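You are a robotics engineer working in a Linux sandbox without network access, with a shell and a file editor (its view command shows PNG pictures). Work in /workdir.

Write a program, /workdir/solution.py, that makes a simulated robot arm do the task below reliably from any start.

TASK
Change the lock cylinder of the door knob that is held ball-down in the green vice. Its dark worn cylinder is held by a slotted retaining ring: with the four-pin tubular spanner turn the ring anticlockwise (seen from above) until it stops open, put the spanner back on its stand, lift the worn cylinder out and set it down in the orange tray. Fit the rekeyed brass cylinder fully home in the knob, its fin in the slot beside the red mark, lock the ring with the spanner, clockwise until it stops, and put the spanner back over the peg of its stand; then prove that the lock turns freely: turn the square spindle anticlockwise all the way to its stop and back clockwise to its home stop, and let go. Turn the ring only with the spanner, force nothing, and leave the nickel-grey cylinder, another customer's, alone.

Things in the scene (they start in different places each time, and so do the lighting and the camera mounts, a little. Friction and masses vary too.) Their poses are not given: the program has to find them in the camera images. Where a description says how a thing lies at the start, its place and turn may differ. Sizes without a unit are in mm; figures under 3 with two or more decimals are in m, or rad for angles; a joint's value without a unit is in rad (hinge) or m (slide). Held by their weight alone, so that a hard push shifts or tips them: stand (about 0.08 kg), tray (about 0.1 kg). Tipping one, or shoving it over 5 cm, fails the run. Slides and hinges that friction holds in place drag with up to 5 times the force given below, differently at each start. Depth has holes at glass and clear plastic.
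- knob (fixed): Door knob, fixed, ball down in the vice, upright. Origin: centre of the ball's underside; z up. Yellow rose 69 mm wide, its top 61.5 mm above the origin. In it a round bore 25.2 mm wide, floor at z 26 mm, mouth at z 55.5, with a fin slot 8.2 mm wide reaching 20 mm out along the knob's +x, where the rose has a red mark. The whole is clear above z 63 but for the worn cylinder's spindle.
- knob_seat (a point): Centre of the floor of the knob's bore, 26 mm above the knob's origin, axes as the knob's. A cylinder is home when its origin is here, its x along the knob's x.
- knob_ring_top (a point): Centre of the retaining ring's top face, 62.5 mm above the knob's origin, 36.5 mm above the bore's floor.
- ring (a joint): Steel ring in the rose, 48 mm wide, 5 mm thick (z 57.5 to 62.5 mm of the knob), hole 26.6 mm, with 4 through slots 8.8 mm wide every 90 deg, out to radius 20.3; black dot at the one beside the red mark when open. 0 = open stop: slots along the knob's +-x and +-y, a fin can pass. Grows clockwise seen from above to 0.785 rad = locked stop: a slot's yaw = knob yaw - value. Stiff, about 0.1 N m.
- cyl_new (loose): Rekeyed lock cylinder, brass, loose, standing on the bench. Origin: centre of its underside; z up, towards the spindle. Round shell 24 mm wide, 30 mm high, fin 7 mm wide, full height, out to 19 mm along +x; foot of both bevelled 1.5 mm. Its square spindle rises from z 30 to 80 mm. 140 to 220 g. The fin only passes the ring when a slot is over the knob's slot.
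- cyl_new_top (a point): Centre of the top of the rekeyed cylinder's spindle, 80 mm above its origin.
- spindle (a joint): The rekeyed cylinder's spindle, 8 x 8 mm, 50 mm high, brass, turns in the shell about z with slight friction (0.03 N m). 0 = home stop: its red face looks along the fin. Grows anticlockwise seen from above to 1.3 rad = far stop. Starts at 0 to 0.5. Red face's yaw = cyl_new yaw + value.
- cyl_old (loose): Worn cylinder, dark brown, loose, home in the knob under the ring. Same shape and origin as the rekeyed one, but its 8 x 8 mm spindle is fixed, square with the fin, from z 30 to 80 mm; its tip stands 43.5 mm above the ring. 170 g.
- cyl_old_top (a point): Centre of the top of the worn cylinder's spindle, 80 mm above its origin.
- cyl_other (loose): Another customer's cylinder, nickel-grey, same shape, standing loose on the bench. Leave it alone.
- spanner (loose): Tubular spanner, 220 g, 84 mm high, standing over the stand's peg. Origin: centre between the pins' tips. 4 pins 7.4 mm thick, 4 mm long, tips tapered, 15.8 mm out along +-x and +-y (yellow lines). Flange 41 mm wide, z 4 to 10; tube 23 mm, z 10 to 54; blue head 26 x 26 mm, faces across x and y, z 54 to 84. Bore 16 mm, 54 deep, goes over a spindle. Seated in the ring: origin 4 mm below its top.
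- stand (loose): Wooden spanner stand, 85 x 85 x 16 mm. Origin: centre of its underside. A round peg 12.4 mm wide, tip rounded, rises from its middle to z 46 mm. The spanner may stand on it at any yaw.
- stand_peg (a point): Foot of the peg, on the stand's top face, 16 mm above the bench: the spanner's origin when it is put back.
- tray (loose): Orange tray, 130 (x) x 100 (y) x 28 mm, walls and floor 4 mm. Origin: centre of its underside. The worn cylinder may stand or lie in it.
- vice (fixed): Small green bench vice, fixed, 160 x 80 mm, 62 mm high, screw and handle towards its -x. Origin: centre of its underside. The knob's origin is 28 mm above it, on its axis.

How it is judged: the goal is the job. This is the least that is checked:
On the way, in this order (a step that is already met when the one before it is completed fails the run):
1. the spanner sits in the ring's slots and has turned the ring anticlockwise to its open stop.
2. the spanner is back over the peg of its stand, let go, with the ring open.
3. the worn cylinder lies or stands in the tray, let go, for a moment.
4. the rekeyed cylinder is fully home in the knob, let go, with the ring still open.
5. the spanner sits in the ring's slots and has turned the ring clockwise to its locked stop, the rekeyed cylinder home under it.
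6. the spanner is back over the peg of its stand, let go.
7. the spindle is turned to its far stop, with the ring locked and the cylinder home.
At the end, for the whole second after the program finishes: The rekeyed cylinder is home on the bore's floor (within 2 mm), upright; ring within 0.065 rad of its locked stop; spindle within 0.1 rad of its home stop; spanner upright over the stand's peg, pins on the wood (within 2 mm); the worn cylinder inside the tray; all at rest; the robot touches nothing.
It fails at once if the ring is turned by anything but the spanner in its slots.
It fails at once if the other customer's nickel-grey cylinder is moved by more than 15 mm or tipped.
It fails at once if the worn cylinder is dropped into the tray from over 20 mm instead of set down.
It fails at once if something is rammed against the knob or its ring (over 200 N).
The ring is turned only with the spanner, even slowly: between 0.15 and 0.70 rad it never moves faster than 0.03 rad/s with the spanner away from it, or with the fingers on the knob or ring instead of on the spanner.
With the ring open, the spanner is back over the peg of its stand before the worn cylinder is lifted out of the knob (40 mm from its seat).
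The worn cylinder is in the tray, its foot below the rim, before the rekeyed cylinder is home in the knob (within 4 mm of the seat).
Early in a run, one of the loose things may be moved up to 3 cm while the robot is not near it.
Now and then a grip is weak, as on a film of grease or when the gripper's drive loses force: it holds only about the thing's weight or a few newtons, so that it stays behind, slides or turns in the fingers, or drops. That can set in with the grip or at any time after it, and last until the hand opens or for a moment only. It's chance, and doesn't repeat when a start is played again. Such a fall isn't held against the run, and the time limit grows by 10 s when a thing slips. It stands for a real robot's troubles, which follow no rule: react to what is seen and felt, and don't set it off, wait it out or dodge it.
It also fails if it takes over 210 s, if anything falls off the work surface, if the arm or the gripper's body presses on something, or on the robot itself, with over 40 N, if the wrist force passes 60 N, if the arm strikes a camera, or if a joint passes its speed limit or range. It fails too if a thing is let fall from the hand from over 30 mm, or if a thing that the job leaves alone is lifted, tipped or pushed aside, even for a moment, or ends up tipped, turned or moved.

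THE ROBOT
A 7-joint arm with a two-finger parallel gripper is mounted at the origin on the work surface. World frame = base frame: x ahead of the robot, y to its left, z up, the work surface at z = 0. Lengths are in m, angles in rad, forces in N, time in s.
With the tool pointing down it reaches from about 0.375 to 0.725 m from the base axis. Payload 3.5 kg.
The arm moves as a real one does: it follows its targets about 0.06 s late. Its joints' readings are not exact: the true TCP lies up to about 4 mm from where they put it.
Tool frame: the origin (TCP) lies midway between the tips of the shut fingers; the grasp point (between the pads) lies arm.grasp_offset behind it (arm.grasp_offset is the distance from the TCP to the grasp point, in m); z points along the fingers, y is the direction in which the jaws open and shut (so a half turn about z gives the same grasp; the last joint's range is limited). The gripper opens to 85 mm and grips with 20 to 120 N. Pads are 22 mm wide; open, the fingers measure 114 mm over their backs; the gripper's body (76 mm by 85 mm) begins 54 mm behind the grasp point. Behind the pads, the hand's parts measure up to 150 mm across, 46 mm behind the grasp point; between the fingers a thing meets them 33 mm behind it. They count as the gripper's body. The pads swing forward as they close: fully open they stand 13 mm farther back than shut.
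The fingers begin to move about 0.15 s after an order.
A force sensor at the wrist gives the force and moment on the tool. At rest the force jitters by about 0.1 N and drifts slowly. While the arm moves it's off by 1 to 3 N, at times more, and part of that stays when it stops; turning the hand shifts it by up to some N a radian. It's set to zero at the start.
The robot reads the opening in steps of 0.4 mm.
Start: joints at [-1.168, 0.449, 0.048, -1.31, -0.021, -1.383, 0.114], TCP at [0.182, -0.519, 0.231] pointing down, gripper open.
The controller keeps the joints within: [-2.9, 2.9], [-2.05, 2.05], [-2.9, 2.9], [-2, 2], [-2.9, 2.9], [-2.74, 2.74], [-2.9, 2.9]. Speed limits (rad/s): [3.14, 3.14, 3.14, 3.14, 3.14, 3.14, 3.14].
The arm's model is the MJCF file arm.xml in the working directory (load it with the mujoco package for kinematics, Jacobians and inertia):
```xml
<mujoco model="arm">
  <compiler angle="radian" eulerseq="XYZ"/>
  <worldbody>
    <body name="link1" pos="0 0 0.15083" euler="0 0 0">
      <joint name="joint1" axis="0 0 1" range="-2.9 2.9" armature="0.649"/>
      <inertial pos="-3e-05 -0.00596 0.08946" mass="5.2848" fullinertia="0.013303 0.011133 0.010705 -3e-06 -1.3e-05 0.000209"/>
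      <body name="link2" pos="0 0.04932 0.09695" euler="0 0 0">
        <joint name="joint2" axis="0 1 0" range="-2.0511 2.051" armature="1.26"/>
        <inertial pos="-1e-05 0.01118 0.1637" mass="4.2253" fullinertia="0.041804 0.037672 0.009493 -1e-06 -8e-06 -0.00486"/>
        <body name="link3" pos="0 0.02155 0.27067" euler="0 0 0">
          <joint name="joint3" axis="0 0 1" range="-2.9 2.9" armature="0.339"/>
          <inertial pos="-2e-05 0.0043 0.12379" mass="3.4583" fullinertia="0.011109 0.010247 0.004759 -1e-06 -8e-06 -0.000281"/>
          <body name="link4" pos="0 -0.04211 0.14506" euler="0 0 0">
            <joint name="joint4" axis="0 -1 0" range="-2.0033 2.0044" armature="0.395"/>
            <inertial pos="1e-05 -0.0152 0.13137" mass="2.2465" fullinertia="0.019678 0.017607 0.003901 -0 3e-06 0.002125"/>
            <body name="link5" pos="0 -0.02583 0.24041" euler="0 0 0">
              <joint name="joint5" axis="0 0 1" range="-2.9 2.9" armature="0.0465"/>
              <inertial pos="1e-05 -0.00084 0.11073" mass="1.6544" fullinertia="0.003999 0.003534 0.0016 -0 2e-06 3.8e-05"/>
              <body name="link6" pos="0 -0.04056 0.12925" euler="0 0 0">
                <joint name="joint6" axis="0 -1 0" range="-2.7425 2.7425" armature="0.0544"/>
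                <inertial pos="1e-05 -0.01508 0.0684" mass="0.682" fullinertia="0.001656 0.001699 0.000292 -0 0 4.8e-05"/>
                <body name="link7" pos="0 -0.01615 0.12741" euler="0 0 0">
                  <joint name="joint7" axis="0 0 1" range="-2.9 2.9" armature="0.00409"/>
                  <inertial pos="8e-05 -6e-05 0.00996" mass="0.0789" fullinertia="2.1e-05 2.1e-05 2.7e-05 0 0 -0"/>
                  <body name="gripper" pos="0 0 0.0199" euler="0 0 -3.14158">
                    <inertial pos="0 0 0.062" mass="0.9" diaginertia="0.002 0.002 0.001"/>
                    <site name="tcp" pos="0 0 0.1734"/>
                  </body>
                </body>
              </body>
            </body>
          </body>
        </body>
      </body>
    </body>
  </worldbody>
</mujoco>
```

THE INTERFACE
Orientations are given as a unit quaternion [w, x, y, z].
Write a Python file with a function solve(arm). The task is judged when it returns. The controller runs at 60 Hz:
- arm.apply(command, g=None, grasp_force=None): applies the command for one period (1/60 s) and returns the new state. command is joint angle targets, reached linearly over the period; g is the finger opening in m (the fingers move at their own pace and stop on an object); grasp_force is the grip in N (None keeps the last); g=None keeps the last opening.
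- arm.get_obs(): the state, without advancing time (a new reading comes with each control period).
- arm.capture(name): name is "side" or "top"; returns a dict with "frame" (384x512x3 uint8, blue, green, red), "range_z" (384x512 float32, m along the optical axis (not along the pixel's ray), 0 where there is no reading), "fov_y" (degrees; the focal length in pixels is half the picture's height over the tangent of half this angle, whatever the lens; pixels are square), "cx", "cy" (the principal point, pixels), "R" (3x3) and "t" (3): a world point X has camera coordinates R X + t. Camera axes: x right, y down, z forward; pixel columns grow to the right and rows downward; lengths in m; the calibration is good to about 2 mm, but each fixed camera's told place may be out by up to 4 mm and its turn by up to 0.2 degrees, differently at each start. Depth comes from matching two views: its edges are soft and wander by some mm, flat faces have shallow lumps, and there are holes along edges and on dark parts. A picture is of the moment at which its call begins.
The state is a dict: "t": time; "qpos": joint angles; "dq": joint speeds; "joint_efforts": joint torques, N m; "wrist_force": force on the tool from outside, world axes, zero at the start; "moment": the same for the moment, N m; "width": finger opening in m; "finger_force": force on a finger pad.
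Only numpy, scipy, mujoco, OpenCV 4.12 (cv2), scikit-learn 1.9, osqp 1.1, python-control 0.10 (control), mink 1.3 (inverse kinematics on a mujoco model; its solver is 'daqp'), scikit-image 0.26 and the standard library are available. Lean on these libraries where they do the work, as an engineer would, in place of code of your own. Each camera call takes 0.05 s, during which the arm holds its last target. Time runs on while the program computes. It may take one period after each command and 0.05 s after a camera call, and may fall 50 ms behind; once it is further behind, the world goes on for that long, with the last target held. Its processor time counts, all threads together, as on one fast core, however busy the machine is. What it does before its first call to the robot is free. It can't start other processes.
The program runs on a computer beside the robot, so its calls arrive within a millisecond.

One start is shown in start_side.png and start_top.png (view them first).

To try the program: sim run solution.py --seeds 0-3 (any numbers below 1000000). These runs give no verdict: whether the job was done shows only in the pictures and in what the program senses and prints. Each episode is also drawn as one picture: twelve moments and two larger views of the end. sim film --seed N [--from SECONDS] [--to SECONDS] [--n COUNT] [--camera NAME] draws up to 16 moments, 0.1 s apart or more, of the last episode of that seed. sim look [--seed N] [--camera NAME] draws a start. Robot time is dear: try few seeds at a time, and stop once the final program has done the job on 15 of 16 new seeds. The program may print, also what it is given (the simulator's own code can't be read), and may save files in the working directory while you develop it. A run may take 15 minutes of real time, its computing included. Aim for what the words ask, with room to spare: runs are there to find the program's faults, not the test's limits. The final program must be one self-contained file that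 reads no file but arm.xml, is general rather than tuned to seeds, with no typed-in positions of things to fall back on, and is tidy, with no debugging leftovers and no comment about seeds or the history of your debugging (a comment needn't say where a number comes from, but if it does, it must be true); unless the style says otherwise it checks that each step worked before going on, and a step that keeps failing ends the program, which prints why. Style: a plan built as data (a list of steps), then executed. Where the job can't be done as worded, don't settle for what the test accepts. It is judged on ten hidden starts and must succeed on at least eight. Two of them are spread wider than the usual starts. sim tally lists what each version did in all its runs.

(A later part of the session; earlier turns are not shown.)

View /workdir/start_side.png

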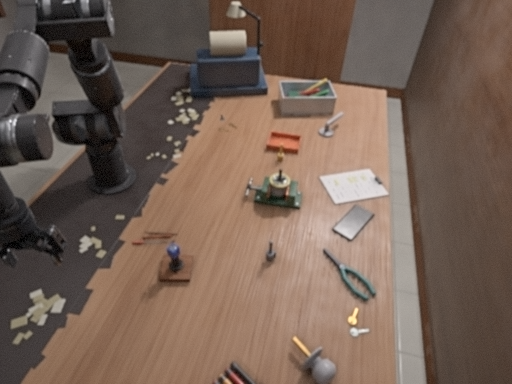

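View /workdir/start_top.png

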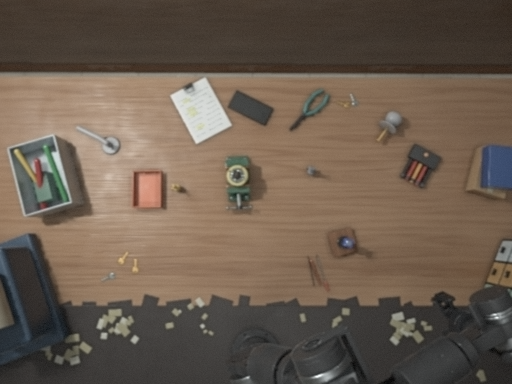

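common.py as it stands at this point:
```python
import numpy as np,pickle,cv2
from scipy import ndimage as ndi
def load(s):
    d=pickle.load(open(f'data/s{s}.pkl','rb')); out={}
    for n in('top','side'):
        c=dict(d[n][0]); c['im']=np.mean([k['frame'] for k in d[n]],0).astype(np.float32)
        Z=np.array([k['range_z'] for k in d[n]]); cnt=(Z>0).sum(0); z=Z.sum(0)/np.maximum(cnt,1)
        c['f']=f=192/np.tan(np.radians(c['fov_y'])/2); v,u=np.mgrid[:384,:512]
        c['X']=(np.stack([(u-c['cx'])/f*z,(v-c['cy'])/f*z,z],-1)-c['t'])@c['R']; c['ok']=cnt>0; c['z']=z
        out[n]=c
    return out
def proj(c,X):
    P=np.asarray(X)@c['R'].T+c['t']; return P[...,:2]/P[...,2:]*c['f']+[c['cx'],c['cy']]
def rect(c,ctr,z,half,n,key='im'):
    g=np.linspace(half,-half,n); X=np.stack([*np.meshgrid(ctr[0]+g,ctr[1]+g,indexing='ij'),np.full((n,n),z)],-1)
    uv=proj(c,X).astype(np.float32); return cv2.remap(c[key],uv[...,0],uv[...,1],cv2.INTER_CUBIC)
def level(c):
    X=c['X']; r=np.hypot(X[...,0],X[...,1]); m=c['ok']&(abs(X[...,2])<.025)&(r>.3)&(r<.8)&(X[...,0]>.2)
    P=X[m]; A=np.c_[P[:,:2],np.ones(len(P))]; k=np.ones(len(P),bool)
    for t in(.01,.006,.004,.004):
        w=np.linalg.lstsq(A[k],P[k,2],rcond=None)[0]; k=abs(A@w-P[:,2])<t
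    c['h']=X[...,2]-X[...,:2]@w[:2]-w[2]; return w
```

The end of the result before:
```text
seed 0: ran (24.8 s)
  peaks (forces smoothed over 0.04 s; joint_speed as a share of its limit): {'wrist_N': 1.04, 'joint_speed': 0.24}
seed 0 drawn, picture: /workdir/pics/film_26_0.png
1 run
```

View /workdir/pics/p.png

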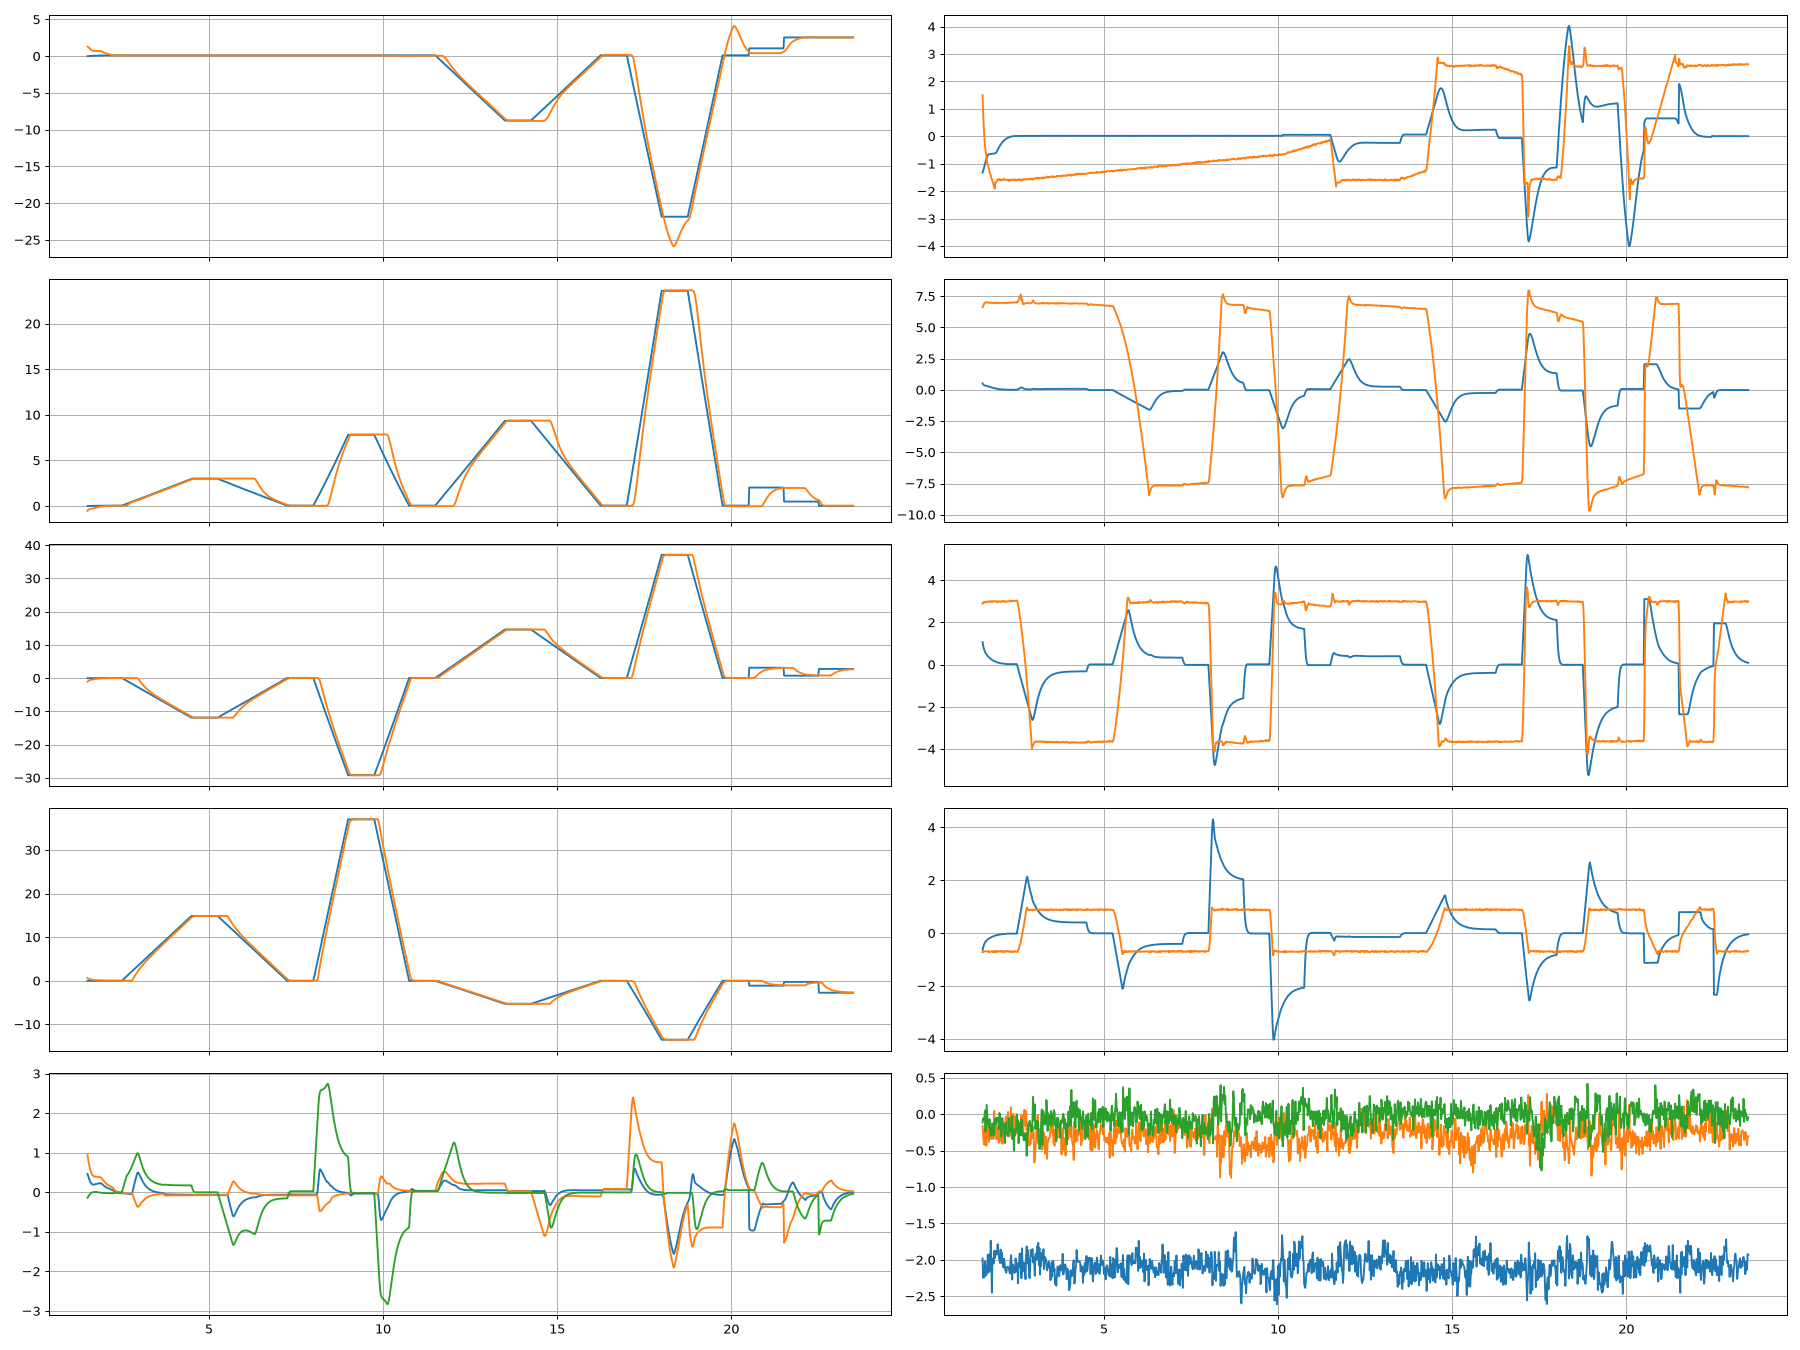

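```bash
cd /workdir; cat > idn.py <<'E'
import numpy as np,pickle,mujoco
from scipy.signal import lfilter
L=pickle.load(open('data/exp2.pkl','rb'))[0]; L=L[L[:,0]>2.0]
m=mujoco.MjModel.from_xml_path('arm.xml'); d=mujoco.MjData(m); G=[]
for q in L[:,25:32]: d.qpos[:]=q; mujoco.mj_forward(m,d); G.append(d.qfrc_bias.copy())
G=np.array(G); print('qnoise',np.std(np.diff(L[200:300,25])))
for j in range(7):
    qc=L[:,18+j]-L[0,18+j]; q=L[:,25+j]-L[0,18+j]; tau=L[:,32+j]-G[:,j]; best=[]
    for dl in np.arange(0,4.1,.25):
      for a in(0,.2,.3,.4,.5,.6,.7,.75):
        n=np.arange(len(q)); f=lfilter([1-a],[1,-a],np.interp(n-dl,n,qc)); e=f-q
        A=np.c_[e,np.cumsum(e)/60,np.gradient(f)*60,-np.gradient(q)*60,np.ones(len(q)),n]
        w=np.linalg.lstsq(A,tau,rcond=None)[0]; best.append((np.std(A@w-tau).round(3),dl,a,w[:4].round(1).tolist()))
    print(j,np.percentile(tau,[5,95]).round(2),*sorted(best)[:2])
i=np.searchsorted(L[:,0],20.45); print(np.c_[L[i:i+14,0],1e3*(L[i:i+14,19]-L[i,19]),1e3*(L[i:i+14,26]-L[i,19]),L[i:i+14,33]].round(3))
E
python3 idn.py
```

```text
qnoise 1.6700008426685699e-06
0 [-2.1   2.12] (np.float64(0.524), np.float64(0.0), 0.6, [981.5, 3379.0, 4.0, 54.7]) (np.float64(0.525), np.float64(0.25), 0.6, [960.4, 3523.1, 8.3, 58.3])
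1 [-7.31  7.41] (np.float64(0.099), np.float64(1.75), 0.6, [3122.4, 13077.2, 214.0, 218.3]) (np.float64(0.161), np.float64(1.0), 0.7, [3111.4, 13224.4, 212.6, 219.8])
2 [-2.26  2.37] (np.float64(0.017), np.float64(0.0), 0, [1580.7, 6584.4, 65.6, 57.7]) (np.float64(0.017), np.float64(0.0), 0.2, [1580.7, 6584.4, 67.0, 57.7])
3 [-3.36  3.33] (np.float64(0.059), np.float64(1.75), 0.6, [1600.0, 6676.7, 67.8, 69.2]) (np.float64(0.116), np.float64(1.0), 0.7, [1579.1, 6822.9, 64.8, 68.4])
4 [-0.68  0.57] (np.float64(0.012), np.float64(0.0), 0, [549.4, 2300.5, -6.5, 11.9]) (np.float64(0.012), np.float64(0.0), 0.2, [550.0, 2300.6, 16.1, 11.8])
5 [-0.82  0.79] (np.float64(0.021), np.float64(1.75), 0.6, [615.9, 2587.8, 12.0, 12.2]) (np.float64(0.027), np.float64(0.25), 0.75, [614.4, 2608.2, 5.4, 9.0])
6 [-0.09  0.1 ] (np.float64(0.016), np.float64(0.25), 0.75, [202.9, 1101.3, -0.5, 0.6]) (np.float64(0.016), np.float64(0.75), 0.7, [265.8, 970.8, 0.2, 1.4])
[[ 20.45    0.     -0.074 -41.811]
 [ 20.467  -0.     -0.076 -41.806]
 [ 20.483  -0.     -0.074 -41.785]
 [ 20.5    -0.     -0.077 -41.764]
 [ 20.517   1.98   -0.075 -39.504]
 [ 20.533   1.98   -0.076 -34.297]
 [ 20.55    1.98   -0.072 -33.068]
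 [ 20.567   1.98   -0.075 -33.019]
 [ 20.583   1.98   -0.077 -33.115]
 [ 20.6     1.98   -0.074 -33.158]
 [ 20.617   1.98   -0.074 -33.087]
 [ 20.633   1.98   -0.075 -32.873]
 [ 20.65    1.98   -0.074 -32.644]
 [ 20.667   1.98   -0.063 -32.271]]
```

```bash
cd /workdir; cat > solution.py <<'E'
"""Change the lock cylinder of a door knob held in a vice."""
from collections import deque

import cv2
import mink
import mujoco
import numpy as np
from scipy import ndimage
from scipy.spatial.transform import Rotation

DT = 1 / 60
QUARTER = np.pi / 2
UP = np.array([0.0, 0.0, 1.0])

# The things (m, rad); heights are above the bench.
RING_TOP, SEAT, SPINDLE_TIP = 0.0905, 0.054, 0.134
STAND_TOP, PEG_TIP, TRAY_FLOOR, TRAY_RIM = 0.016, 0.046, 0.004, 0.028
HEAD, SPINDLE, PIN = 0.026, 0.008, 0.004
RING_TRAVEL, SPINDLE_TRAVEL, PIN_PLAY = 0.785, 1.3, 0.044

# The robot.
SPANNER_HOLD, CYLINDER_HOLD = 0.050, 0.044   # TCP above the held thing's foot
LIGHT_GRIP, FIRM_GRIP = 20, 70
PAD_GIVE = 0.0006
WRIST_RANGE = 2.82
CLEAR = 0.152


class StepFailed(Exception):
    """A step did not do what it should."""


def wrap(angle, period=2 * np.pi):
    return (angle + period / 2) % period - period / 2


def heading(angle):
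    return np.array([np.cos(angle), np.sin(angle), 0.0])


def at(xy, z):
    return np.array([xy[0], xy[1], z])


def shrink(value, band):
    """What is left of a number or vector beyond a dead band."""
    size = np.linalg.norm(value)
    return value * max(0.0, 1 - band / max(size, 1e-9))


def require(condition, complaint):
    if not condition:
        raise StepFailed(complaint)


# ---------------------------------------------------------------- seeing

class View:
    """The mean of a few pictures from one camera."""

    def __init__(self, arm, name, count=1):
        shots = [arm.capture(name) for _ in range(count)]
        first = shots[0]
        self.colour = np.mean([s["frame"] for s in shots], axis=0, dtype=np.float32)
        depths = np.array([s["range_z"] for s in shots])
        readings = (depths > 0).sum(axis=0)
        self.valid = readings > 0
        self.depth = (depths.sum(axis=0) / np.maximum(readings, 1)).astype(np.float32)
        self.focal = len(self.depth) / 2 / np.tan(np.radians(first["fov_y"]) / 2)
        self.centre = np.array([first["cx"], first["cy"]])
        self.rotation = np.array(first["R"])
        self.eye = -self.rotation.T @ first["t"]

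    def sample(self, image, points, mode=cv2.INTER_LINEAR):
        """An image's values where a grid of world points appears in it."""
        local = (points - self.eye) @ self.rotation.T
        pixels = (local[..., :2] / local[..., 2:] * self.focal + self.centre).astype(np.float32)
        return cv2.remap(image.astype(np.float32), pixels[..., 0], pixels[..., 1], mode)


class TopView(View):
    """The bench from above, with each pixel's height over the fitted bench plane."""

    def __init__(self, arm):
        super().__init__(arm, "top", 4)
        rows, cols = np.indices(self.depth.shape)
        self.rays = np.dstack([(cols - self.centre[0]) / self.focal,
                               (rows - self.centre[1]) / self.focal,
                               np.ones(rows.shape)]) @ self.rotation
        points = self.eye + self.rays * self.depth[..., None]
        radius = np.hypot(points[..., 0], points[..., 1])
        zone = self.valid & (radius > 0.3) & (radius < 0.8) & (points[..., 0] > 0.15)
        bench = points[zone & (abs(points[..., 2]) < 0.025)][::5]
        basis = np.c_[bench[:, :2], np.ones(len(bench))]
        flat = np.ones(len(bench), bool)
        for band in (0.01, 0.006, 0.004, 0.004):
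            plane = np.linalg.lstsq(basis[flat], bench[flat, 2], rcond=None)[0]
            flat = abs(basis @ plane - bench[:, 2]) < band
        self.height = np.where(self.valid, points[..., 2] - points[..., :2] @ plane[:2] - plane[2], 0)
        self.robot = ndimage.binary_dilation(self.height > 0.145, iterations=4)
        self.zone = zone & ~self.robot

    def place(self, mask, z):
        """Where the masked pixels are, given that they lie at height z."""
        rays = self.rays[mask]
        return self.eye[:2] + rays[:, :2] * (z - self.eye[2]) / rays[:, 2:]

    def blobs(self, mask, least, most):
        """The connected parts of a mask whose area (mm^2) is in a range."""
        labels, _ = ndimage.label(mask & self.zone)
        areas = np.bincount(labels.ravel(), ((1000 * self.depth / self.focal) ** 2).ravel())
        return [labels == i for i in range(1, len(areas)) if least < areas[i] < most]

    def grid(self, xy, z, half, pitch):
        steps = np.arange(-half, half + pitch / 2, pitch)
        x, y = np.meshgrid(xy[0] + steps, xy[1] + steps, indexing="ij")
        return np.dstack([x, y, np.full(x.shape, z)])

    def hidden(self, xy, half):
        return any(self.sample(self.robot, self.grid(xy, z, half, 0.005)).any() for z in (0.0, 0.1))

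    def knob(self):
        for blob in self.blobs(self.height > 0.075, 2200, 5500):
            blue, green, _ = self.colour[blob].mean(axis=0)
            if green > blue:
                return self.place(ndimage.binary_fill_holes(blob), RING_TOP).mean(axis=0)
        return None

    def slot_yaw(self, knob):
        """Yaw of the ring's slots (modulo a quarter turn), from the four dark spokes."""
        angles, radii = np.meshgrid(np.linspace(0, 2 * np.pi, 48, endpoint=False),
                                    np.arange(0.015, 0.036, 0.002))
        circles = np.dstack([radii * np.cos(angles), radii * np.sin(angles), 0 * radii])
        centres = self.grid(knob, RING_TOP, 0.005, 0.0005).reshape(-1, 1, 3)
        rings = self.sample(self.colour[..., 1], centres + circles.reshape(1, -1, 3), cv2.INTER_CUBIC)
        rings = rings.reshape(-1, *radii.shape)
        centred = rings[np.argmax(rings[:, 6:9].mean(axis=(1, 2)) - rings[:, 0].mean(axis=1))]
        return np.angle(-(centred * np.exp(4j * angles))[:3].sum()) / 4

    def spanner(self):
        for blob in self.blobs(self.height > 0.062, 250, 1800):
            blue, _, red = self.colour[blob].mean(axis=0)
            if blue > red:
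                return self.place(blob, self.height[blob].max() - 0.014).mean(axis=0)
        return None

    def orange(self):
        _, green, red = self.colour.transpose(2, 0, 1)
        return red > 1.45 * green

    def tray(self):
        found = self.blobs(self.orange(), 8000, 20000)
        if not found:
            return None
        outline = self.place(max(found, key=np.sum), TRAY_RIM / 2).astype(np.float32)
        return np.array(cv2.minAreaRect(outline)[0])

    def brass(self):
        for blob in self.blobs((self.height > 0.02) & ~self.orange(), 150, 1500):
            blue, green, red = self.colour[blob].mean(axis=0)
            if self.height[blob].max() > 0.036 and green > 1.2 * blue and red < 1.3 * green:
                return self.place(blob, 0.034).mean(axis=0)
        return None

    def stand(self, near):
        """Centre of the square that best fits the raised patch around a place."""
        grid = self.grid(near, STAND_TOP, 0.1, 0.001)
        patch = np.clip(self.sample(self.height, grid) / STAND_TOP, 0, 1)
        offsets = self.grid((0, 0), 0, 0.062, 0.001)
        fits = []
        for yaw in np.arange(0, QUARTER, 0.1):
            reach = np.maximum(abs(offsets @ heading(yaw)), abs(offsets @ heading(yaw + QUARTER)))
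            square = np.select([reach < 0.0425, reach < 0.052], [1, -1]).astype(np.float32)
            _, score, _, (col, row) = cv2.minMaxLoc(cv2.matchTemplate(patch, square, cv2.TM_CCORR))
            fits.append((score, row, col))
        _, row, col = max(fits)
        return grid[row + len(offsets) // 2, col + len(offsets) // 2, :2]


class Outline:
    """Silhouettes of a held cylinder in the side camera's depth, on a plane that faces it."""
    PITCH, HALF, SHIFT = 0.0015, 20, 8

    def __init__(self, view, foot, floor):
        self.middle, self.floor = foot + 0.015 * UP, floor
        self.sight = (self.middle - view.eye) / np.linalg.norm(self.middle - view.eye)
        right = np.cross(self.sight, UP) / np.linalg.norm(np.cross(self.sight, UP))
        self.axes = np.array([right, np.cross(self.sight, right)])
        steps = np.arange(-self.HALF - self.SHIFT, self.HALF + self.SHIFT + 1) * self.PITCH
        self.points = self.middle + np.dstack(np.meshgrid(steps, steps)) @ self.axes

    def read(self, view):
        """+1 where the cylinder is, -1 where it is not, 0 where unknown; and the hidden share."""
        depth = view.sample(view.depth, self.points, cv2.INTER_NEAREST)
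        rays = self.points - view.eye
        seen = view.eye + rays * (depth / (rays @ view.rotation[2]))[..., None]
        behind = (seen - self.middle) @ self.sight
        solid = np.minimum((0.026 - behind) / 0.008, (seen[..., 2] - self.floor - 0.008) / 0.004)
        blocked = (behind < -0.045) & (depth > 0)
        edge = self.SHIFT + 4
        return (np.where(blocked | (depth == 0), 0, np.clip(solid, -1, 1)).astype(np.float32),
                blocked[self.HALF + self.SHIFT:-edge, edge:-edge].mean())

    def draw(self, fin_yaw):
        shell = [0.012 * heading(a) for a in np.linspace(0, 2 * np.pi, 24)]
        fin = [out * heading(fin_yaw) + side * heading(fin_yaw + QUARTER)
               for out in (0, 0.019) for side in (-0.0035, 0.0035)]
        size = 2 * self.HALF + 1
        picture = np.zeros((4 * size, 4 * size), np.float32)
        for section in (shell, fin):
            corners = np.vstack([section + 0.015 * UP, section - 0.015 * UP]) @ self.axes.T
            pixels = np.round(4 * (corners / self.PITCH + self.HALF) + 1.5).astype(np.int32)
            cv2.fillConvexPoly(picture, cv2.convexHull(pixels), 1.0)
        picture = cv2.GaussianBlur(cv2.resize(picture, (size, size), interpolation=cv2.INTER_AREA), (0, 0), 1)
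        picture = 2 * picture - 1
        picture[:self.HALF - 7] = 0   # the fingers are up there
        return picture

    def fin(self, yaws, readings):
        """Fin angles in the hand, and how well each explains silhouettes taken at several yaws."""
        angles = np.linspace(0, 2 * np.pi, 180, endpoint=False)
        drawn = np.array([self.draw(a) for a in angles])
        flat = drawn.reshape(len(angles), -1)
        misfit = 0
        for yaw, reading in zip(yaws, readings):
            windows = np.lib.stride_tricks.sliding_window_view(reading, drawn.shape[1:])
            windows = windows.reshape(-1, flat.shape[1])
            error = (flat ** 2) @ (windows != 0).T - 2 * flat @ windows.T + (windows ** 2).sum(axis=1)
            misfit = misfit + np.roll(error, -round(yaw / angles[1]), axis=0)
        return angles, misfit.min(axis=1)


# ---------------------------------------------------------------- moving and feeling

class Hand:
    """Cartesian control of the gripper. Yaw is not wrapped: it tells the wrist's winding too."""

    def __init__(self, arm):
        self.model = mujoco.MjModel.from_xml_path("arm.xml")
        self.data = mujoco.MjData(self.model)
        self.joints = mink.Configuration(self.model)
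        self.tool = mink.FrameTask("tcp", "site", position_cost=1.0, orientation_cost=0.5)
        self.elbow = mink.PostureTask(self.model, cost=[0, 0, 0.1, 0, 0, 0, 0], gain=0.03)
        self.elbow.set_target(np.zeros(7))
        self.limits = [mink.ConfigurationLimit(self.model, min_distance_from_limits=0.02),
                       mink.VelocityLimit(self.model, {f"joint{i}": 2.6 for i in range(1, 8)})]
        self.arm = arm
        self.wrenches = deque(maxlen=10)
        self.zero = np.zeros(6)
        self.opening, self.grip, self.held = 0.085, LIGHT_GRIP, None
        state = arm.get_obs()
        self.joints.update(state["qpos"])
        self.yaw, self.lean = state["qpos"][0] - state["qpos"][6], 0.0
        self.sense(state)
        self.goal, self.yaw = self.position.copy(), self.true_yaw

    def sense(self, state):
        self.state, self.width = state, state["width"]
        self.data.qpos[:] = state["qpos"]
        mujoco.mj_kinematics(self.model, self.data)
        self.position = self.data.site_xpos[0].copy()
        jaws = self.data.site_xmat[0].reshape(3, 3)[:, 1]
        self.true_yaw = self.yaw + wrap(np.arctan2(jaws[0], -jaws[1]) - self.yaw)
        self.wrenches.append(np.r_[state["wrist_force"], state["moment"]])
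        wrench = np.mean(list(self.wrenches)[-2:], axis=0) - self.zero
        self.thrust, self.torque = wrench[2], wrench[5]
        # The moment over its lever tells the sideways force with less noise than the force does.
        self.side = np.array([-wrench[4], wrench[3], 0.0]) / 0.21

    def tick(self):
        turn = mink.SO3.from_rpy_radians(np.pi, self.lean, self.yaw)
        self.tool.set_target(mink.SE3.from_rotation_and_translation(turn, self.goal))
        for _ in range(2):
            speeds = mink.solve_ik(self.joints, [self.tool, self.elbow], DT / 2, "daqp",
                                   damping=1e-6, limits=self.limits)
            self.joints.integrate_inplace(speeds, DT / 2)
        self.sense(self.arm.apply(self.joints.q, self.opening, self.grip))
        if self.held and self.width < self.held - 0.005:
            self.held = None
            raise StepFailed("it slipped out of the fingers")

    def wait(self, seconds):
        for _ in range(round(seconds / DT)):
            self.tick()

    def tare(self, settle=0.35):
        self.wait(settle)
        self.zero = np.mean(self.wrenches, axis=0)
        self.tick()

    def move(self, goal=None, yaw=None, speed=0.25):
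        """A smooth move, round the base rather than across it."""
        def polar(p):
            return [np.hypot(p[0], p[1]), np.arctan2(p[1], p[0]), p[2]]
        goal = self.goal if goal is None else goal
        start = np.array([*polar(self.goal), self.yaw])
        change = np.array([*polar(goal), self.yaw if yaw is None else yaw]) - start
        distance = np.linalg.norm(goal - self.goal)
        seconds = max(0.25 + distance / speed, 2 * np.sqrt(distance), 0.1 + abs(change[3]) / 1.5)
        for u in np.linspace(0, np.pi, round(seconds / DT) + 1)[1:]:
            radius, bearing, z, self.yaw = start + change * (1 - np.cos(u)) / 2
            self.goal = radius * heading(bearing) + z * UP
            self.tick()

    def rise(self, z):
        if self.goal[2] < z - 0.002:
            self.move(self.within_reach(self.goal, z))

    def travel(self, xy, z, yaw=None):
        self.rise(z)
        if yaw is None:
            yaw = self.yaw + self.rest_yaw(xy) - self.rest_yaw(self.goal)
        self.move(self.within_reach(xy, z), yaw, speed=0.35)

    @staticmethod
    def within_reach(xy, z):
        radius = np.hypot(xy[0], xy[1])
        return at(xy[:2] * min(1, np.sqrt(0.778 ** 2 - (z + 0.073) ** 2) / radius), z)

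    @staticmethod
    def rest_yaw(xy):
        """The yaw at which the last joint is in the middle of its range."""
        return np.arctan2(xy[1], xy[0]) + np.arcsin(0.0538 / np.hypot(xy[0], xy[1]))

    def square_yaw(self, xy, yaw, below=0.1, above=0.1):
        """The nearest of four like yaws that leaves the wrist this much room each way."""
        options = wrap(yaw, QUARTER) + QUARTER * np.arange(-3, 4)
        wrist = options - self.rest_yaw(xy)
        options = options[(wrist - below > -WRIST_RANGE) & (wrist + above < WRIST_RANGE)]
        return options[np.argmin(abs(options - self.yaw))]

    def give_way(self, twist=False):
        """Yield sideways, and if asked in yaw, for one period."""
        self.goal = self.goal + np.clip(0.003 * shrink(self.side, 0.6), -0.02, 0.02) * DT
        if twist:
            self.yaw += np.clip(4 * shrink(self.torque, 0.02), -0.2, 0.2) * DT

    def open(self, opening):
        self.held, self.opening = None, opening
        for _ in range(60):
            self.tick()
            if abs(self.width - opening) < 0.004:
                break

    def close(self, grip, pace=0.08, yielding=False):
        """Shut the fingers until they stop, and return the size of what is between them."""
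        self.grip, self.opening = LIGHT_GRIP, self.width
        widths = deque(maxlen=7)
        for count in range(240):
            self.opening = max(0.0, self.opening - pace * DT)
            if yielding:
                self.give_way()
            self.tick()
            widths.append(self.width)
            if count > 18 and np.ptp(widths) < 0.0005:
                break
        size = self.width + PAD_GIVE
        self.opening, self.grip = 0.0, grip
        if grip > LIGHT_GRIP:
            self.wait(0.3)
        return size

    def lower(self, expected, lowest, force=4.0, speed=0.035, twist=False):
        """Feel the way down, slowly near the expected heights; True if something bears the force."""
        borne = 0
        for _ in range(600):
            z = self.position[2]
            if z < lowest:
                return False
            gap = min(abs(z - height) for height in expected)
            pace = np.clip(4 * gap - 0.006, 0.008, speed)
            if self.thrust > 1.2:
                pace = np.clip(0.004 * (force + 0.5 - self.thrust), 0, 0.008)
            borne = borne + 1 if self.thrust > 0.8 * force else 0
            if borne > 12:
                return True
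            self.goal = self.goal - pace * DT * UP
            self.give_way(twist)
            self.tick()
        return False

    def draw_up(self, z, twist=False):
        """Pull a held thing straight up out of whatever guides it."""
        start = self.position[2]
        for _ in range(480):
            if self.position[2] > z:
                return
            pace = np.clip(0.015 + 3 * (self.position[2] - start - 0.004), 0.015, 0.07)
            self.goal = self.goal + pace * np.clip((12 + self.thrust) / 6, 0, 1) * DT * UP
            self.give_way(twist)
            self.tick()
        raise StepFailed("it does not come free")

    def turn_to_stop(self, sense, expected, most, rise):
        """Turn until the torque rises over the running friction; return the yaw of the stop."""
        start, drags = self.true_yaw, []
        while True:
            turned = sense * (self.true_yaw - start)
            require(turned < expected + 0.45, "no stop was felt")
            drag = -sense * self.torque
            if drag > (min(most, np.median(drags) + rise) if len(drags) > 12 else most):
                break
            if turned > 0.15:
                drags.append(drag)
            pace = np.clip(min(0.25 + 3 * turned, 4 * (expected - turned - 0.06)), 0.12, 0.8)
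            self.yaw += sense * pace * DT
            self.give_way()
            self.tick()
        stop = self.yaw = self.true_yaw
        for _ in range(40):
            if -sense * self.torque > 0.06:
                self.yaw -= sense * 0.1 * DT
            self.give_way()
            self.tick()
        return stop


# ---------------------------------------------------------------- the job

class Job:
    """The steps of the job, and what has been learnt about the scene on the way."""

    def __init__(self, arm):
        self.arm, self.hand = arm, Hand(arm)

    def look(self, xy, half=0.06):
        """A view from above of a place, swinging the arm aside if it is in the way."""
        hand = self.hand
        for _ in range(5):
            view = TopView(self.arm)
            if not view.hidden(xy, half):
                return view
            bearing = np.arctan2(hand.goal[1], hand.goal[0])
            away = np.sign(bearing - np.arctan2(xy[1], xy[0]))
            hand.travel(np.hypot(*hand.goal[:2]) * heading(bearing + 0.3 * away), max(CLEAR, hand.goal[2]))
        raise StepFailed("the arm hides the bench from the top camera")

    def find(self, name):
        xy = getattr(self.look(self.seen[name], 0.08 if name == "tray" else 0.045), name)()
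        require(xy is not None, f"the {name} is not to be seen")
        print("moved", name, (1000 * (xy - self.seen[name])).round(1))
        self.seen[name] = xy
        return xy + self.offset

    def survey(self):
        view = TopView(self.arm)
        self.seen = {name: getattr(view, name)() for name in ("knob", "spanner", "tray", "brass")}
        for name, xy in self.seen.items():
            require(xy is not None, f"the {name} is not to be seen")
        self.knob = self.seen["knob"]
        self.slots = view.slot_yaw(self.knob)
        self.head_yaw = self.peg = None

    def touch_spindle_tip(self):
        hand = self.hand
        hand.move(at(self.knob, SPINDLE_TIP + 0.009))
        hand.open(0.0)
        hand.tare(0.25)
        require(hand.lower([SPINDLE_TIP], SPINDLE_TIP - 0.008, force=2.5), "the spindle's tip was not felt")
        z = hand.position[2]
        hand.rise(CLEAR)
        return z

    def feel_knob(self):
        """Pinch the worn spindle two ways and find the middle of its play; then touch its tip."""
        hand = self.hand
        hand.opening = 0.036
        first = hand.square_yaw(self.knob, self.slots + RING_TRAVEL, above=QUARTER + 0.1)
        hand.travel(self.knob, CLEAR, first)
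        centre = at(self.knob, SEAT + CYLINDER_HOLD + 0.004)
        for yaw in (first, first + QUARTER):
            hand.move(centre, yaw)
            hand.tare()
            size = hand.close(LIGHT_GRIP, pace=0.03, yielding=True)
            require(0.006 < size < 0.013, "the worn spindle is not between the fingers")
            jaws, ends = heading(yaw + QUARTER), []
            for sense in (1, -1):
                for _ in range(120):
                    if -sense * hand.side @ jaws > 4:
                        break
                    hand.goal = hand.goal + sense * 0.008 * DT * jaws
                    hand.tick()
                ends.append((hand.position - centre) @ jaws)
            print("ends", np.round(ends, 4), size)
            centre = centre + np.mean(ends) * jaws
            hand.goal = centre
            hand.open(0.036)
        self.knob, self.offset = centre[:2], centre[:2] - self.seen["knob"]
        self.level = self.touch_spindle_tip() - SPINDLE_TIP
        print("offset", self.offset, self.level)

    def grip_square(self, xy, z, side, yaw):
        """Grip a standing square by its flats. Pinches from two sides gauge its yaw and centre it."""
        hand = self.hand
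        opening = 1.42 * side + 0.022
        hand.opening = opening
        hand.travel(xy, CLEAR, hand.square_yaw(xy, hand.yaw if yaw is None else yaw))
        hand.move(at(xy, z + 0.045))
        hand.move(at(xy, z), speed=0.1)
        hand.wait(0.15)
        trials, pinches = np.linspace(0, QUARTER, 158), []
        for _ in range(8):
            size = hand.close(LIGHT_GRIP)
            print("pinch", round(hand.yaw, 3), round(size, 4))
            require(0.8 * side < size < 1.42 * side + 0.002, "it is not between the fingers")
            crosswise = pinches and abs(wrap(hand.yaw - pinches[-1][0], QUARTER)) < 0.2
            flat = size < side + 0.0009
            if flat and crosswise:
                hand.grip, hand.held = FIRM_GRIP, side
                hand.wait(0.3)
                return
            pinches.append((hand.yaw, size))
            misfit = 0
            for pinch_yaw, pinch_size in pinches:
                skew = abs(wrap(trials - pinch_yaw, QUARTER))
                misfit = 0.2 * misfit + (side * (1 + 0.9 * (np.cos(skew) + np.sin(skew) - 1)) - pinch_size) ** 2
            error = 0 if flat else wrap(trials[np.argmin(misfit)] - hand.yaw, QUARTER)
            hand.open(opening if len(pinches) < 2 else opening - 0.01)
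            hand.move(yaw=hand.yaw + error + np.copysign(QUARTER, hand.rest_yaw(xy) - hand.yaw))
        raise StepFailed("the fingers do not find its flats")

    def take_spanner(self):
        hand = self.hand
        xy = self.find("spanner") if self.peg is None else self.peg
        self.grip_square(xy, STAND_TOP + SPANNER_HOLD + self.level, HEAD, self.head_yaw)
        self.peg = hand.position[:2]
        hand.zero[3:] = np.mean(hand.wrenches, axis=0)[3:]
        hand.draw_up(PEG_TIP + SPANNER_HOLD)
        hand.rise(CLEAR + SPANNER_HOLD)

    def turn_ring(self, sense):
        """Land the pins beside the slots, slide them in, turn the ring to its stop and lift off."""
        hand = self.hand
        landing = RING_TOP + SPANNER_HOLD + self.level
        entry = SPINDLE_TIP - PIN + SPANNER_HOLD + self.level
        hand.travel(self.knob, CLEAR + SPANNER_HOLD, hand.square_yaw(self.knob, self.slots + sense * 0.35, 1.7, 1.7 - 0.5))
        hand.move(at(self.knob, entry + 0.008))
        hand.tare()
        require(hand.lower([entry, landing], landing - 0.01, force=3), "the ring was not felt")
        top, start = hand.position[2], hand.yaw
        print("landed", top - landing, hand.position[:2] - self.knob)
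        require(top < entry - 0.006, "the spanner does not go over the spindle")
        while hand.position[2] > top - 0.003 and abs(hand.torque) < 0.3:
            require(abs(hand.yaw - start) < 1.0, "the pins do not find the slots")
            hand.goal = hand.goal - np.clip(0.004 * (4 - hand.thrust), 0, 0.01) * DT * UP
            hand.yaw -= sense * 0.3 * np.clip(hand.thrust / 2 - 0.3, 0, 1) * DT
            hand.give_way()
            hand.tick()
        hand.lower([top - PIN], top - 0.008, twist=True)
        print("seated", top - hand.position[2], wrap(hand.yaw - self.slots, QUARTER), hand.position[:2] - self.knob)
        start = hand.true_yaw
        stop = hand.turn_to_stop(sense, RING_TRAVEL, most=1.0, rise=0.25)
        print("turned", stop - start, hand.position[:2] - self.knob)
        self.slots = stop - sense * PIN_PLAY
        hand.draw_up(entry + 0.005)
        hand.rise(CLEAR + SPANNER_HOLD)

    def return_spanner(self):
        hand = self.hand
        rest = STAND_TOP + SPANNER_HOLD + self.level
        entry = rest + PEG_TIP - STAND_TOP - PIN
        print("stand", self.look(self.peg).stand(self.peg - self.offset) + self.offset - self.peg)
        hand.travel(self.peg, CLEAR + SPANNER_HOLD)
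        hand.move(at(self.peg, entry + 0.01))
        hand.tare()
        hand.lower([entry - 0.002, rest], rest - 0.006, force=3)
        print("rest", hand.position[2] - rest, hand.position[:2] - self.peg)
        require(abs(hand.position[2] - rest) < 0.004, "the spanner does not go down over the peg")
        self.head_yaw = hand.yaw
        hand.open(0.05)
        hand.rise(CLEAR)

    def find_fin(self, floor, count):
        """Turn the held cylinder before the side camera."""
        hand = self.hand
        hand.move(at(hand.goal, floor + 0.016 + CYLINDER_HOLD + self.level))
        while True:
            hand.wait(0.25)
            view = View(self.arm, "side")
            outline = Outline(view, hand.goal - (CYLINDER_HOLD + self.level) * UP, floor)
            if outline.read(view)[1] < 0.03 or hand.goal[2] > CLEAR:
                break
            hand.rise(hand.goal[2] + 0.025)
        yaws, readings = [], []
        rest = hand.rest_yaw(hand.goal)
        sense = np.copysign(1, rest - hand.yaw)
        first = rest - sense * max(abs(rest - hand.yaw), 0.7)
        for yaw in first + sense * np.linspace(0, 3.4, count):
            hand.move(yaw=yaw)
            hand.wait(0.05)
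            yaws.append(hand.true_yaw)
            readings.append(outline.read(View(self.arm, "side"))[0])
        return outline.fin(yaws, readings)

    def remove_worn(self):
        hand = self.hand
        hand.opening = 0.03
        hand.travel(self.knob, CLEAR, hand.square_yaw(self.knob, self.slots))
        tray = self.find("tray")
        hand.travel(self.knob, CLEAR, hand.square_yaw(self.knob, self.slots))
        hand.move(at(self.knob, SEAT + CYLINDER_HOLD + self.level), speed=0.1)
        hand.tare()
        size = hand.close(FIRM_GRIP, yielding=True)
        print("old", size)
        require(0.006 < size < 0.011, "the worn spindle is not between the fingers")
        hand.held, taken = SPINDLE, hand.yaw
        hand.draw_up(RING_TOP + CYLINDER_HOLD + 0.004, twist=True)
        hand.travel(tray, 0.12 + CYLINDER_HOLD)
        angles, misfit = self.find_fin(TRAY_RIM, 6)
        fin = angles[np.argmin(misfit)]
        print("oldfin", fin / QUARTER, misfit[::45].round(), misfit.min())
        self.knob_yaw = taken + fin - wrap(fin, QUARTER)
        rest = TRAY_FLOOR + CYLINDER_HOLD + self.level
        hand.tare(0.2)
        require(hand.lower([rest], rest - 0.008, force=2.5), "the tray's floor was not felt")
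        print("tray", hand.position[2] - rest)
        hand.open(0.03)
        hand.rise(CLEAR)

    def fit_new(self):
        hand = self.hand
        rest = CYLINDER_HOLD + self.level
        self.grip_square(self.find("brass"), rest, SPINDLE, None)
        angles, misfit = self.find_fin(0.0, 11)
        fin = angles[np.argmin(misfit)]
        print("newfin", fin, wrap(fin, QUARTER), misfit.min(), np.median(misfit), hand.width)
        middle = hand.rest_yaw(self.knob)
        if abs(wrap(self.knob_yaw - fin - middle)) > WRIST_RANGE - 0.35:
            hand.tare(0.2)
            hand.lower([rest], rest - 0.008, force=2.5)
            hand.open(0.025)
            turn = np.copysign(QUARTER, hand.rest_yaw(hand.goal) - hand.yaw)
            hand.move(at(hand.position, rest), hand.yaw + turn)
            hand.close(FIRM_GRIP)
            hand.held, fin = SPINDLE, fin - turn
        yaw = middle + wrap(self.knob_yaw - fin - middle)
        hand.travel(self.knob, 0.12 + CYLINDER_HOLD, yaw)
        for trial in (0, 0.15, -0.15, 0.3, -0.3):
            hand.move(at(self.knob, rest + RING_TOP + 0.006))
            hand.move(yaw=yaw + trial)
            hand.tare(0.2)
            hand.lower([rest + RING_TOP, rest + RING_TOP - 0.007, rest + SEAT], rest + SEAT - 0.004, force=7, twist=True)
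            print("insert", trial, hand.position[2] - rest - SEAT, hand.yaw - yaw, hand.position[:2] - self.knob)
            if hand.position[2] < rest + SEAT + 0.005:
                break
        else:
            raise StepFailed("the fin does not find its slot")
        self.spindle_yaw = hand.true_yaw
        hand.open(0.025)
        proud = self.touch_spindle_tip() - SPINDLE_TIP - self.level
        print("proud", proud)
        require(abs(proud) < 0.0012, "the cylinder is not home")

    def prove_lock(self):
        hand = self.hand
        hand.opening = 0.03
        hand.travel(self.knob, CLEAR, hand.square_yaw(self.knob, self.spindle_yaw, 1.2, 1.9))
        hand.move(at(self.knob, SEAT + CYLINDER_HOLD + 0.004 + self.level), speed=0.1)
        hand.tare()
        size = hand.close(FIRM_GRIP, yielding=True)
        value = 0.3 + wrap(hand.yaw - self.knob_yaw - 0.3, QUARTER)
        start = hand.yaw
        far = hand.turn_to_stop(1, SPINDLE_TRAVEL - value, most=0.35, rise=0.12)
        home = hand.turn_to_stop(-1, SPINDLE_TRAVEL, most=0.35, rise=0.12)
        print("proof", size, value, far - start + value, far - home)
        hand.open(0.03)
        hand.rise(CLEAR + 0.02)


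PLAN = [
    ("find the things", Job.survey, ()),
    ("feel for the knob's axis", Job.feel_knob, ()),
    ("take the spanner", Job.take_spanner, ()),
    ("open the ring", Job.turn_ring, (1,)),
    ("put the spanner back", Job.return_spanner, ()),
    ("move the worn cylinder to the tray", Job.remove_worn, ()),
    ("fit the rekeyed cylinder", Job.fit_new, ()),
    ("take the spanner", Job.take_spanner, ()),
    ("lock the ring", Job.turn_ring, (-1,)),
    ("put the spanner back", Job.return_spanner, ()),
    ("prove the lock", Job.prove_lock, ()),
]


def solve(arm):
    job = Job(arm)
    for name, action, arguments in PLAN:
        print(f"{job.hand.state['t']:6.1f} s  {name}")
        try:
            action(job, *arguments)
        except StepFailed as failure:
            print("stopped:", failure)
            return
E
cat > mkdev.sh <<'E'
#!/bin/bash
# dev.py = solution.py plus a recorder
cat solution.py > dev.py; cat >> dev.py <<'X'

import pickle
_solve=solve; _sense=Hand.sense; LOG=[]; CAPS=[]
def _s(h,o):
    _sense(h,o)
    if hasattr(h,'goal'): LOG.append(np.r_[o['t'],h.goal,h.yaw,h.position,h.true_yaw,h.side[:2],h.thrust,0,0,h.torque,o['width'],o['finger_force'],h.opening,h.grip,h.held or 0,o['wrist_force'],o['moment']])
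Hand.sense=_s
class _A:
    def __init__(s,a): s.a=a; s.apply=a.apply; s.get_obs=a.get_obs; s.grasp_offset=a.grasp_offset
    def capture(s,n):
        c=s.a.capture(n); CAPS.append((n,LOG[-1] if LOG else None,c)); return c
def solve(arm):
    try: _solve(_A(arm))
    finally:
        key='%06d'%(int(abs(CAPS[0][2]['t'][0])*1e8)%1000000); L=np.array(LOG)
        w=(L[:,17]==0)&(L[:,15]>.005)&(L[:,16]<.7*L[:,18]); l,n=ndimage.label(w)
        for i in range(1,n+1):
            k=L[l==i]
            if len(k)>14: print('WEAK %.1f-%.1f force %.1f of %d'%(k[0,0],k[-1,0],np.median(k[:,16]),k[-1,18]))
        print('KEY',key,'end',L[-1,0]); pickle.dump((L,CAPS),open(f'data/r{key}.pkl','wb'))
X
E
cat > run.sh <<'E'
#!/bin/bash
bash mkdev.sh; sim run dev.py --seeds $1 > last.log; cat last.log >> all.log; python3 - <<'X'
import re,os
t=open('last.log').read(); print(t)
for b in re.split(r'(?=^seed \d+:)',t,flags=re.M):
    m=re.search(r'seed (\d+):.*?KEY (\d+)',b,re.S)
    if m and os.path.exists(f'data/r{m[2]}.pkl'): os.rename(f'data/r{m[2]}.pkl',f'data/run{m[1]}.pkl')
X
E
cat > t1.py <<'E'
import pickle,numpy as np,time
from solution import *
class A:
    def __init__(s,d): s.d=d; s.i=0
    def capture(s,n): s.i+=1; return s.d[n][s.i%8]
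for s in range(24):
    a=A(pickle.load(open(f'data/s{s}.pkl','rb'))); t=time.process_time(); v=TopView(a); o=[v.knob(),v.spanner(),v.tray(),v.brass()]
    print(s,[None if x is None else x.round(3).tolist() for x in o],round(v.slot_yaw(o[0]),2),(1e3*(v.stand(o[1])-o[1])).round(),round(time.process_time()-t,2))
E
python3 t1.py
```

```text
0 [[0.645, -0.08], [0.481, -0.289], [0.419, 0.359], [0.675, -0.212]] 0.19 [-1. -2.] 0.13
1 [[0.595, -0.051], [0.542, 0.301], [0.558, -0.259], [0.701, -0.13]] 0.76 [1. 3.] 0.14
2 [[0.524, -0.081], [0.581, -0.242], [0.521, 0.333], [0.528, 0.232]] -0.77 [-1.  1.] 0.1
3 [[0.576, -0.036], [0.55, 0.323], [0.569, -0.378], [0.626, -0.216]] 0.38 [1. 1.] 0.12
4 [[0.499, -0.012], [0.449, 0.345], [0.402, -0.33], [0.604, 0.32]] -0.09 [-2.  4.] 0.13
5 [[0.565, 0.02], [0.528, -0.264], [0.416, 0.233], [0.548, -0.12]] -0.42 [0. 1.] 0.13
6 [[0.478, 0.068], [0.405, -0.163], [0.546, 0.34], [0.541, 0.143]] -0.34 [ 2. -1.] 0.1
7 [[0.627, 0.054], [0.464, 0.381], [0.552, -0.32], [0.568, -0.135]] -0.3 [-1.  5.] 0.12
8 [[0.507, 0.028], [0.524, 0.4], [0.436, -0.298], [0.596, -0.23]] 0.48 [0. 0.] 0.13
9 [[0.473, 0.09], [0.425, -0.231], [0.501, 0.234], [0.63, -0.267]] 0.54 [-1.  1.] 0.12
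10 [[0.593, -0.05], [0.544, 0.357], [0.408, -0.28], [0.55, -0.288]] -0.25 [-1. -1.] 0.11
11 [[0.46, -0.118], [0.377, 0.206], [0.616, -0.304], [0.525, 0.086]] -0.35 [ 3. -1.] 0.11
12 [[0.613, 0.08], [0.418, -0.37], [0.535, 0.322], [0.568, -0.096]] -0.1 [ 0. -2.] 0.13
13 [[0.608, -0.062], [0.495, -0.294], [0.485, 0.169], [0.606, 0.133]] 0.75 [0. 0.] 0.13
14 [[0.609, 0.111], [0.52, 0.217], [0.433, -0.224], [0.551, -0.15]] -0.49 [ 0. -2.] 0.11
15 [[0.452, 0.049], [0.47, 0.244], [0.502, -0.286], [0.551, -0.153]] -0.38 [1. 1.] 0.12
16 [[0.422, 0.097], [0.488, -0.305], [0.395, 0.38], [0.693, -0.161]] -0.14 [1. 0.] 0.13
17 [[0.659, -0.132], [0.523, 0.297], [0.466, -0.2], [0.559, -0.271]] 0.03 [-1.  1.] 0.16
18 [[0.458, -0.052], [0.413, 0.173], [0.405, -0.345], [0.611, -0.161]] -0.67 [1. 2.] 0.11
19 [[0.546, 0.03], [0.395, 0.357], [0.561, -0.351], [0.661, 0.113]] 0.65 [-3. -1.] 0.1
20 [[0.464, -0.021], [0.513, 0.614], [0.555, 0.153], [0.561, -0.228]] -0.67 [21. 37.] 0.1
21 [[0.678, 0.058], [0.471, -0.409], [0.502, 0.15], [0.631, -0.106]] -0.31 [-1. -4.] 0.1
22 [[0.569, 0.027], [0.517, 0.138], [0.53, -0.242], [0.683, 0.209]] 0.09 [3. 1.] 0.12
23 [[0.607, 0.071], [0.444, -0.243], [0.6, 0.284], [0.539, -0.197]] 0.24 [0. 0.] 0.11
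```

```bash
cd /workdir; python3 - <<'E'
s=open('solution.py').read()
s=s.replace('''"""The connected parts of a mask whose area (mm^2) is in a range."""
        labels, _ = ndimage.label(mask & self.zone)
''','''"""The connected parts of a mask that are wholly in the work zone, by area (mm^2)."""
        labels, _ = ndimage.label(mask & self.valid)
''').replace('''        return [labels == i for i in range(1, len(areas))''','''        areas[np.unique(labels[~self.zone])] = 0
        return [labels == i for i in range(1, len(areas))''')
open('solution.py','w').write(s)
E
python3 t1.py | grep -E "None|^20"; time bash run.sh 0-1
```

```text
20 [[0.464, -0.021], [0.481, -0.376], [0.555, 0.153], [0.561, -0.228]] -0.67 [ 2. -2.] 0.08
seed 0: ran (42.38 s, 0.05 s of it while the program computed)
  peaks (forces smoothed over 0.04 s; joint_speed as a share of its limit): {'wrist_N': 10.64, 'joint_speed': 0.69}
  printed:
       0.0 s  find the things
       0.0 s  feel for the knob's axis
    ends [ 0.0015 -0.0004] 0.008366
    ends [0.003  0.0015] 0.008366
    offset [-0.00156142  0.00171367] 0.00021444607236020818
      13.8 s  take the spanner
    moved spanner [-0.3 -0.4]
    pinch 0.984 0.0359
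    pinch -1.371 0.0278
    pinch 0.12 0.0264
      23.4 s  open the ring
    landed 0.0005977598645502402 [1.78856248e-05 3.21732227e-05]
    seated 0.003928541501464655 0.07290924220454165 [0.00013185 0.0009972 ]
    turned 0.7866932931660752 [0.00039149 0.00101629]
      34.0 s  put the spanner back
    stand [-0.002  0.002]
    rest 0.0005991024432319692 [2.76216755e-05 4.39222972e-07]
      39.9 s  move the worn cylinder to the tray
    stopped: the tray is not to be seen
    WEAK 12.1-12.4 force 0.0 of 20
    KEY 322431 end 40.8833
seed 1: ran (117.32 s, 0.07 s of it while the program computed)
  peaks (forces smoothed over 0.04 s; joint_speed as a share of its limit): {'wrist_N': 14.68, 'joint_speed': 0.69}
  printed:
       0.0 s  find the things
       0.0 s  feel for the knob's axis
    ends [0.0052 0.0034] 0.008366
    ends [-0.0043 -0.0065] 0.008366
    offset [ 0.00412298 -0.0055504 ] 0.00023097029373575495
      12.7 s  take the spanner
    moved spanner [ 0.5 -0.9]
    pinch -0.028 0.0334
    pinch 1.131 0.0359
    pinch -1.191 0.0264
    pinch 0.38 0.0264
      24.2 s  open the ring
    landed 0.0006507015270328653 [ 6.15450024e-06 -6.15488748e-06]
    seated 0.004248902814235289 -0.009614728779676174 [ 0.00015846 -0.00042031]
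    turned 0.80379645946496 [2.87328429e-05 4.42689719e-05]
      35.4 s  put the spanner back
    stand [-0.001 -0.002]
    rest -0.00071520349650539 [ 6.47438129e-05 -1.48753025e-04]
      41.5 s  move the worn cylinder to the tray
    moved tray [-11.5 -16.9]
    old 0.008366
    oldfin 2.9333333333333336 [2756. 2359. 2453. 1818.] 1802.458
    tray -1.0006803616721682e-05
      55.2 s  fit the rekeyed cylinder
    moved brass [-1.3  1.6]
    pinch -2.275 0.0087
    pinch -0.704 0.0084
    newfin 2.897246558310587 -0.24434609527920603 5722.088 6890.1387 0.006707
    insert 0 -0.001983510613504595 0.0 [-0.00011149 -0.00058092]
    proud -3.190149255202779e-05
      78.0 s  take the spanner
    pinch 2.098 0.0264
    pinch 0.527 0.0264
      85.4 s  lock the ring
    landed -5.1586058086139364e-05 [3.81352457e-06 3.30794233e-05]
    seated 0.003906880371189109 -0.04280323179699108 [-0.00016807 -0.00012327]
    turned -0.8781355733553391 [ 8.14517328e-05 -2.52300439e-04]
      97.2 s  put the spanner back
    stand [ 1.11022302e-16 -2.00000000e-03]
    rest -9.207520019027804e-05 [ 6.35411134e-05 -1.12013885e-04]
     103.3 s  prove the lock
    proof 0.008013000000000001 0.2456363460213657 1.359324928459489 1.554084616321791
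    WEAK 11.0-11.3 force 0.0 of 20
    WEAK 23.5-40.6 force 38.3 of 70
    WEAK 76.3-76.6 force 0.0 of 70
    KEY 293453 end 116.0167
seed 0 drawn, picture: /workdir/pics/film_28_0.png
seed 1 drawn, picture: /workdir/pics/film_28_1.png
2 run


real	4m29.899s
user	0m0.066s
sys	0m0.028s
```

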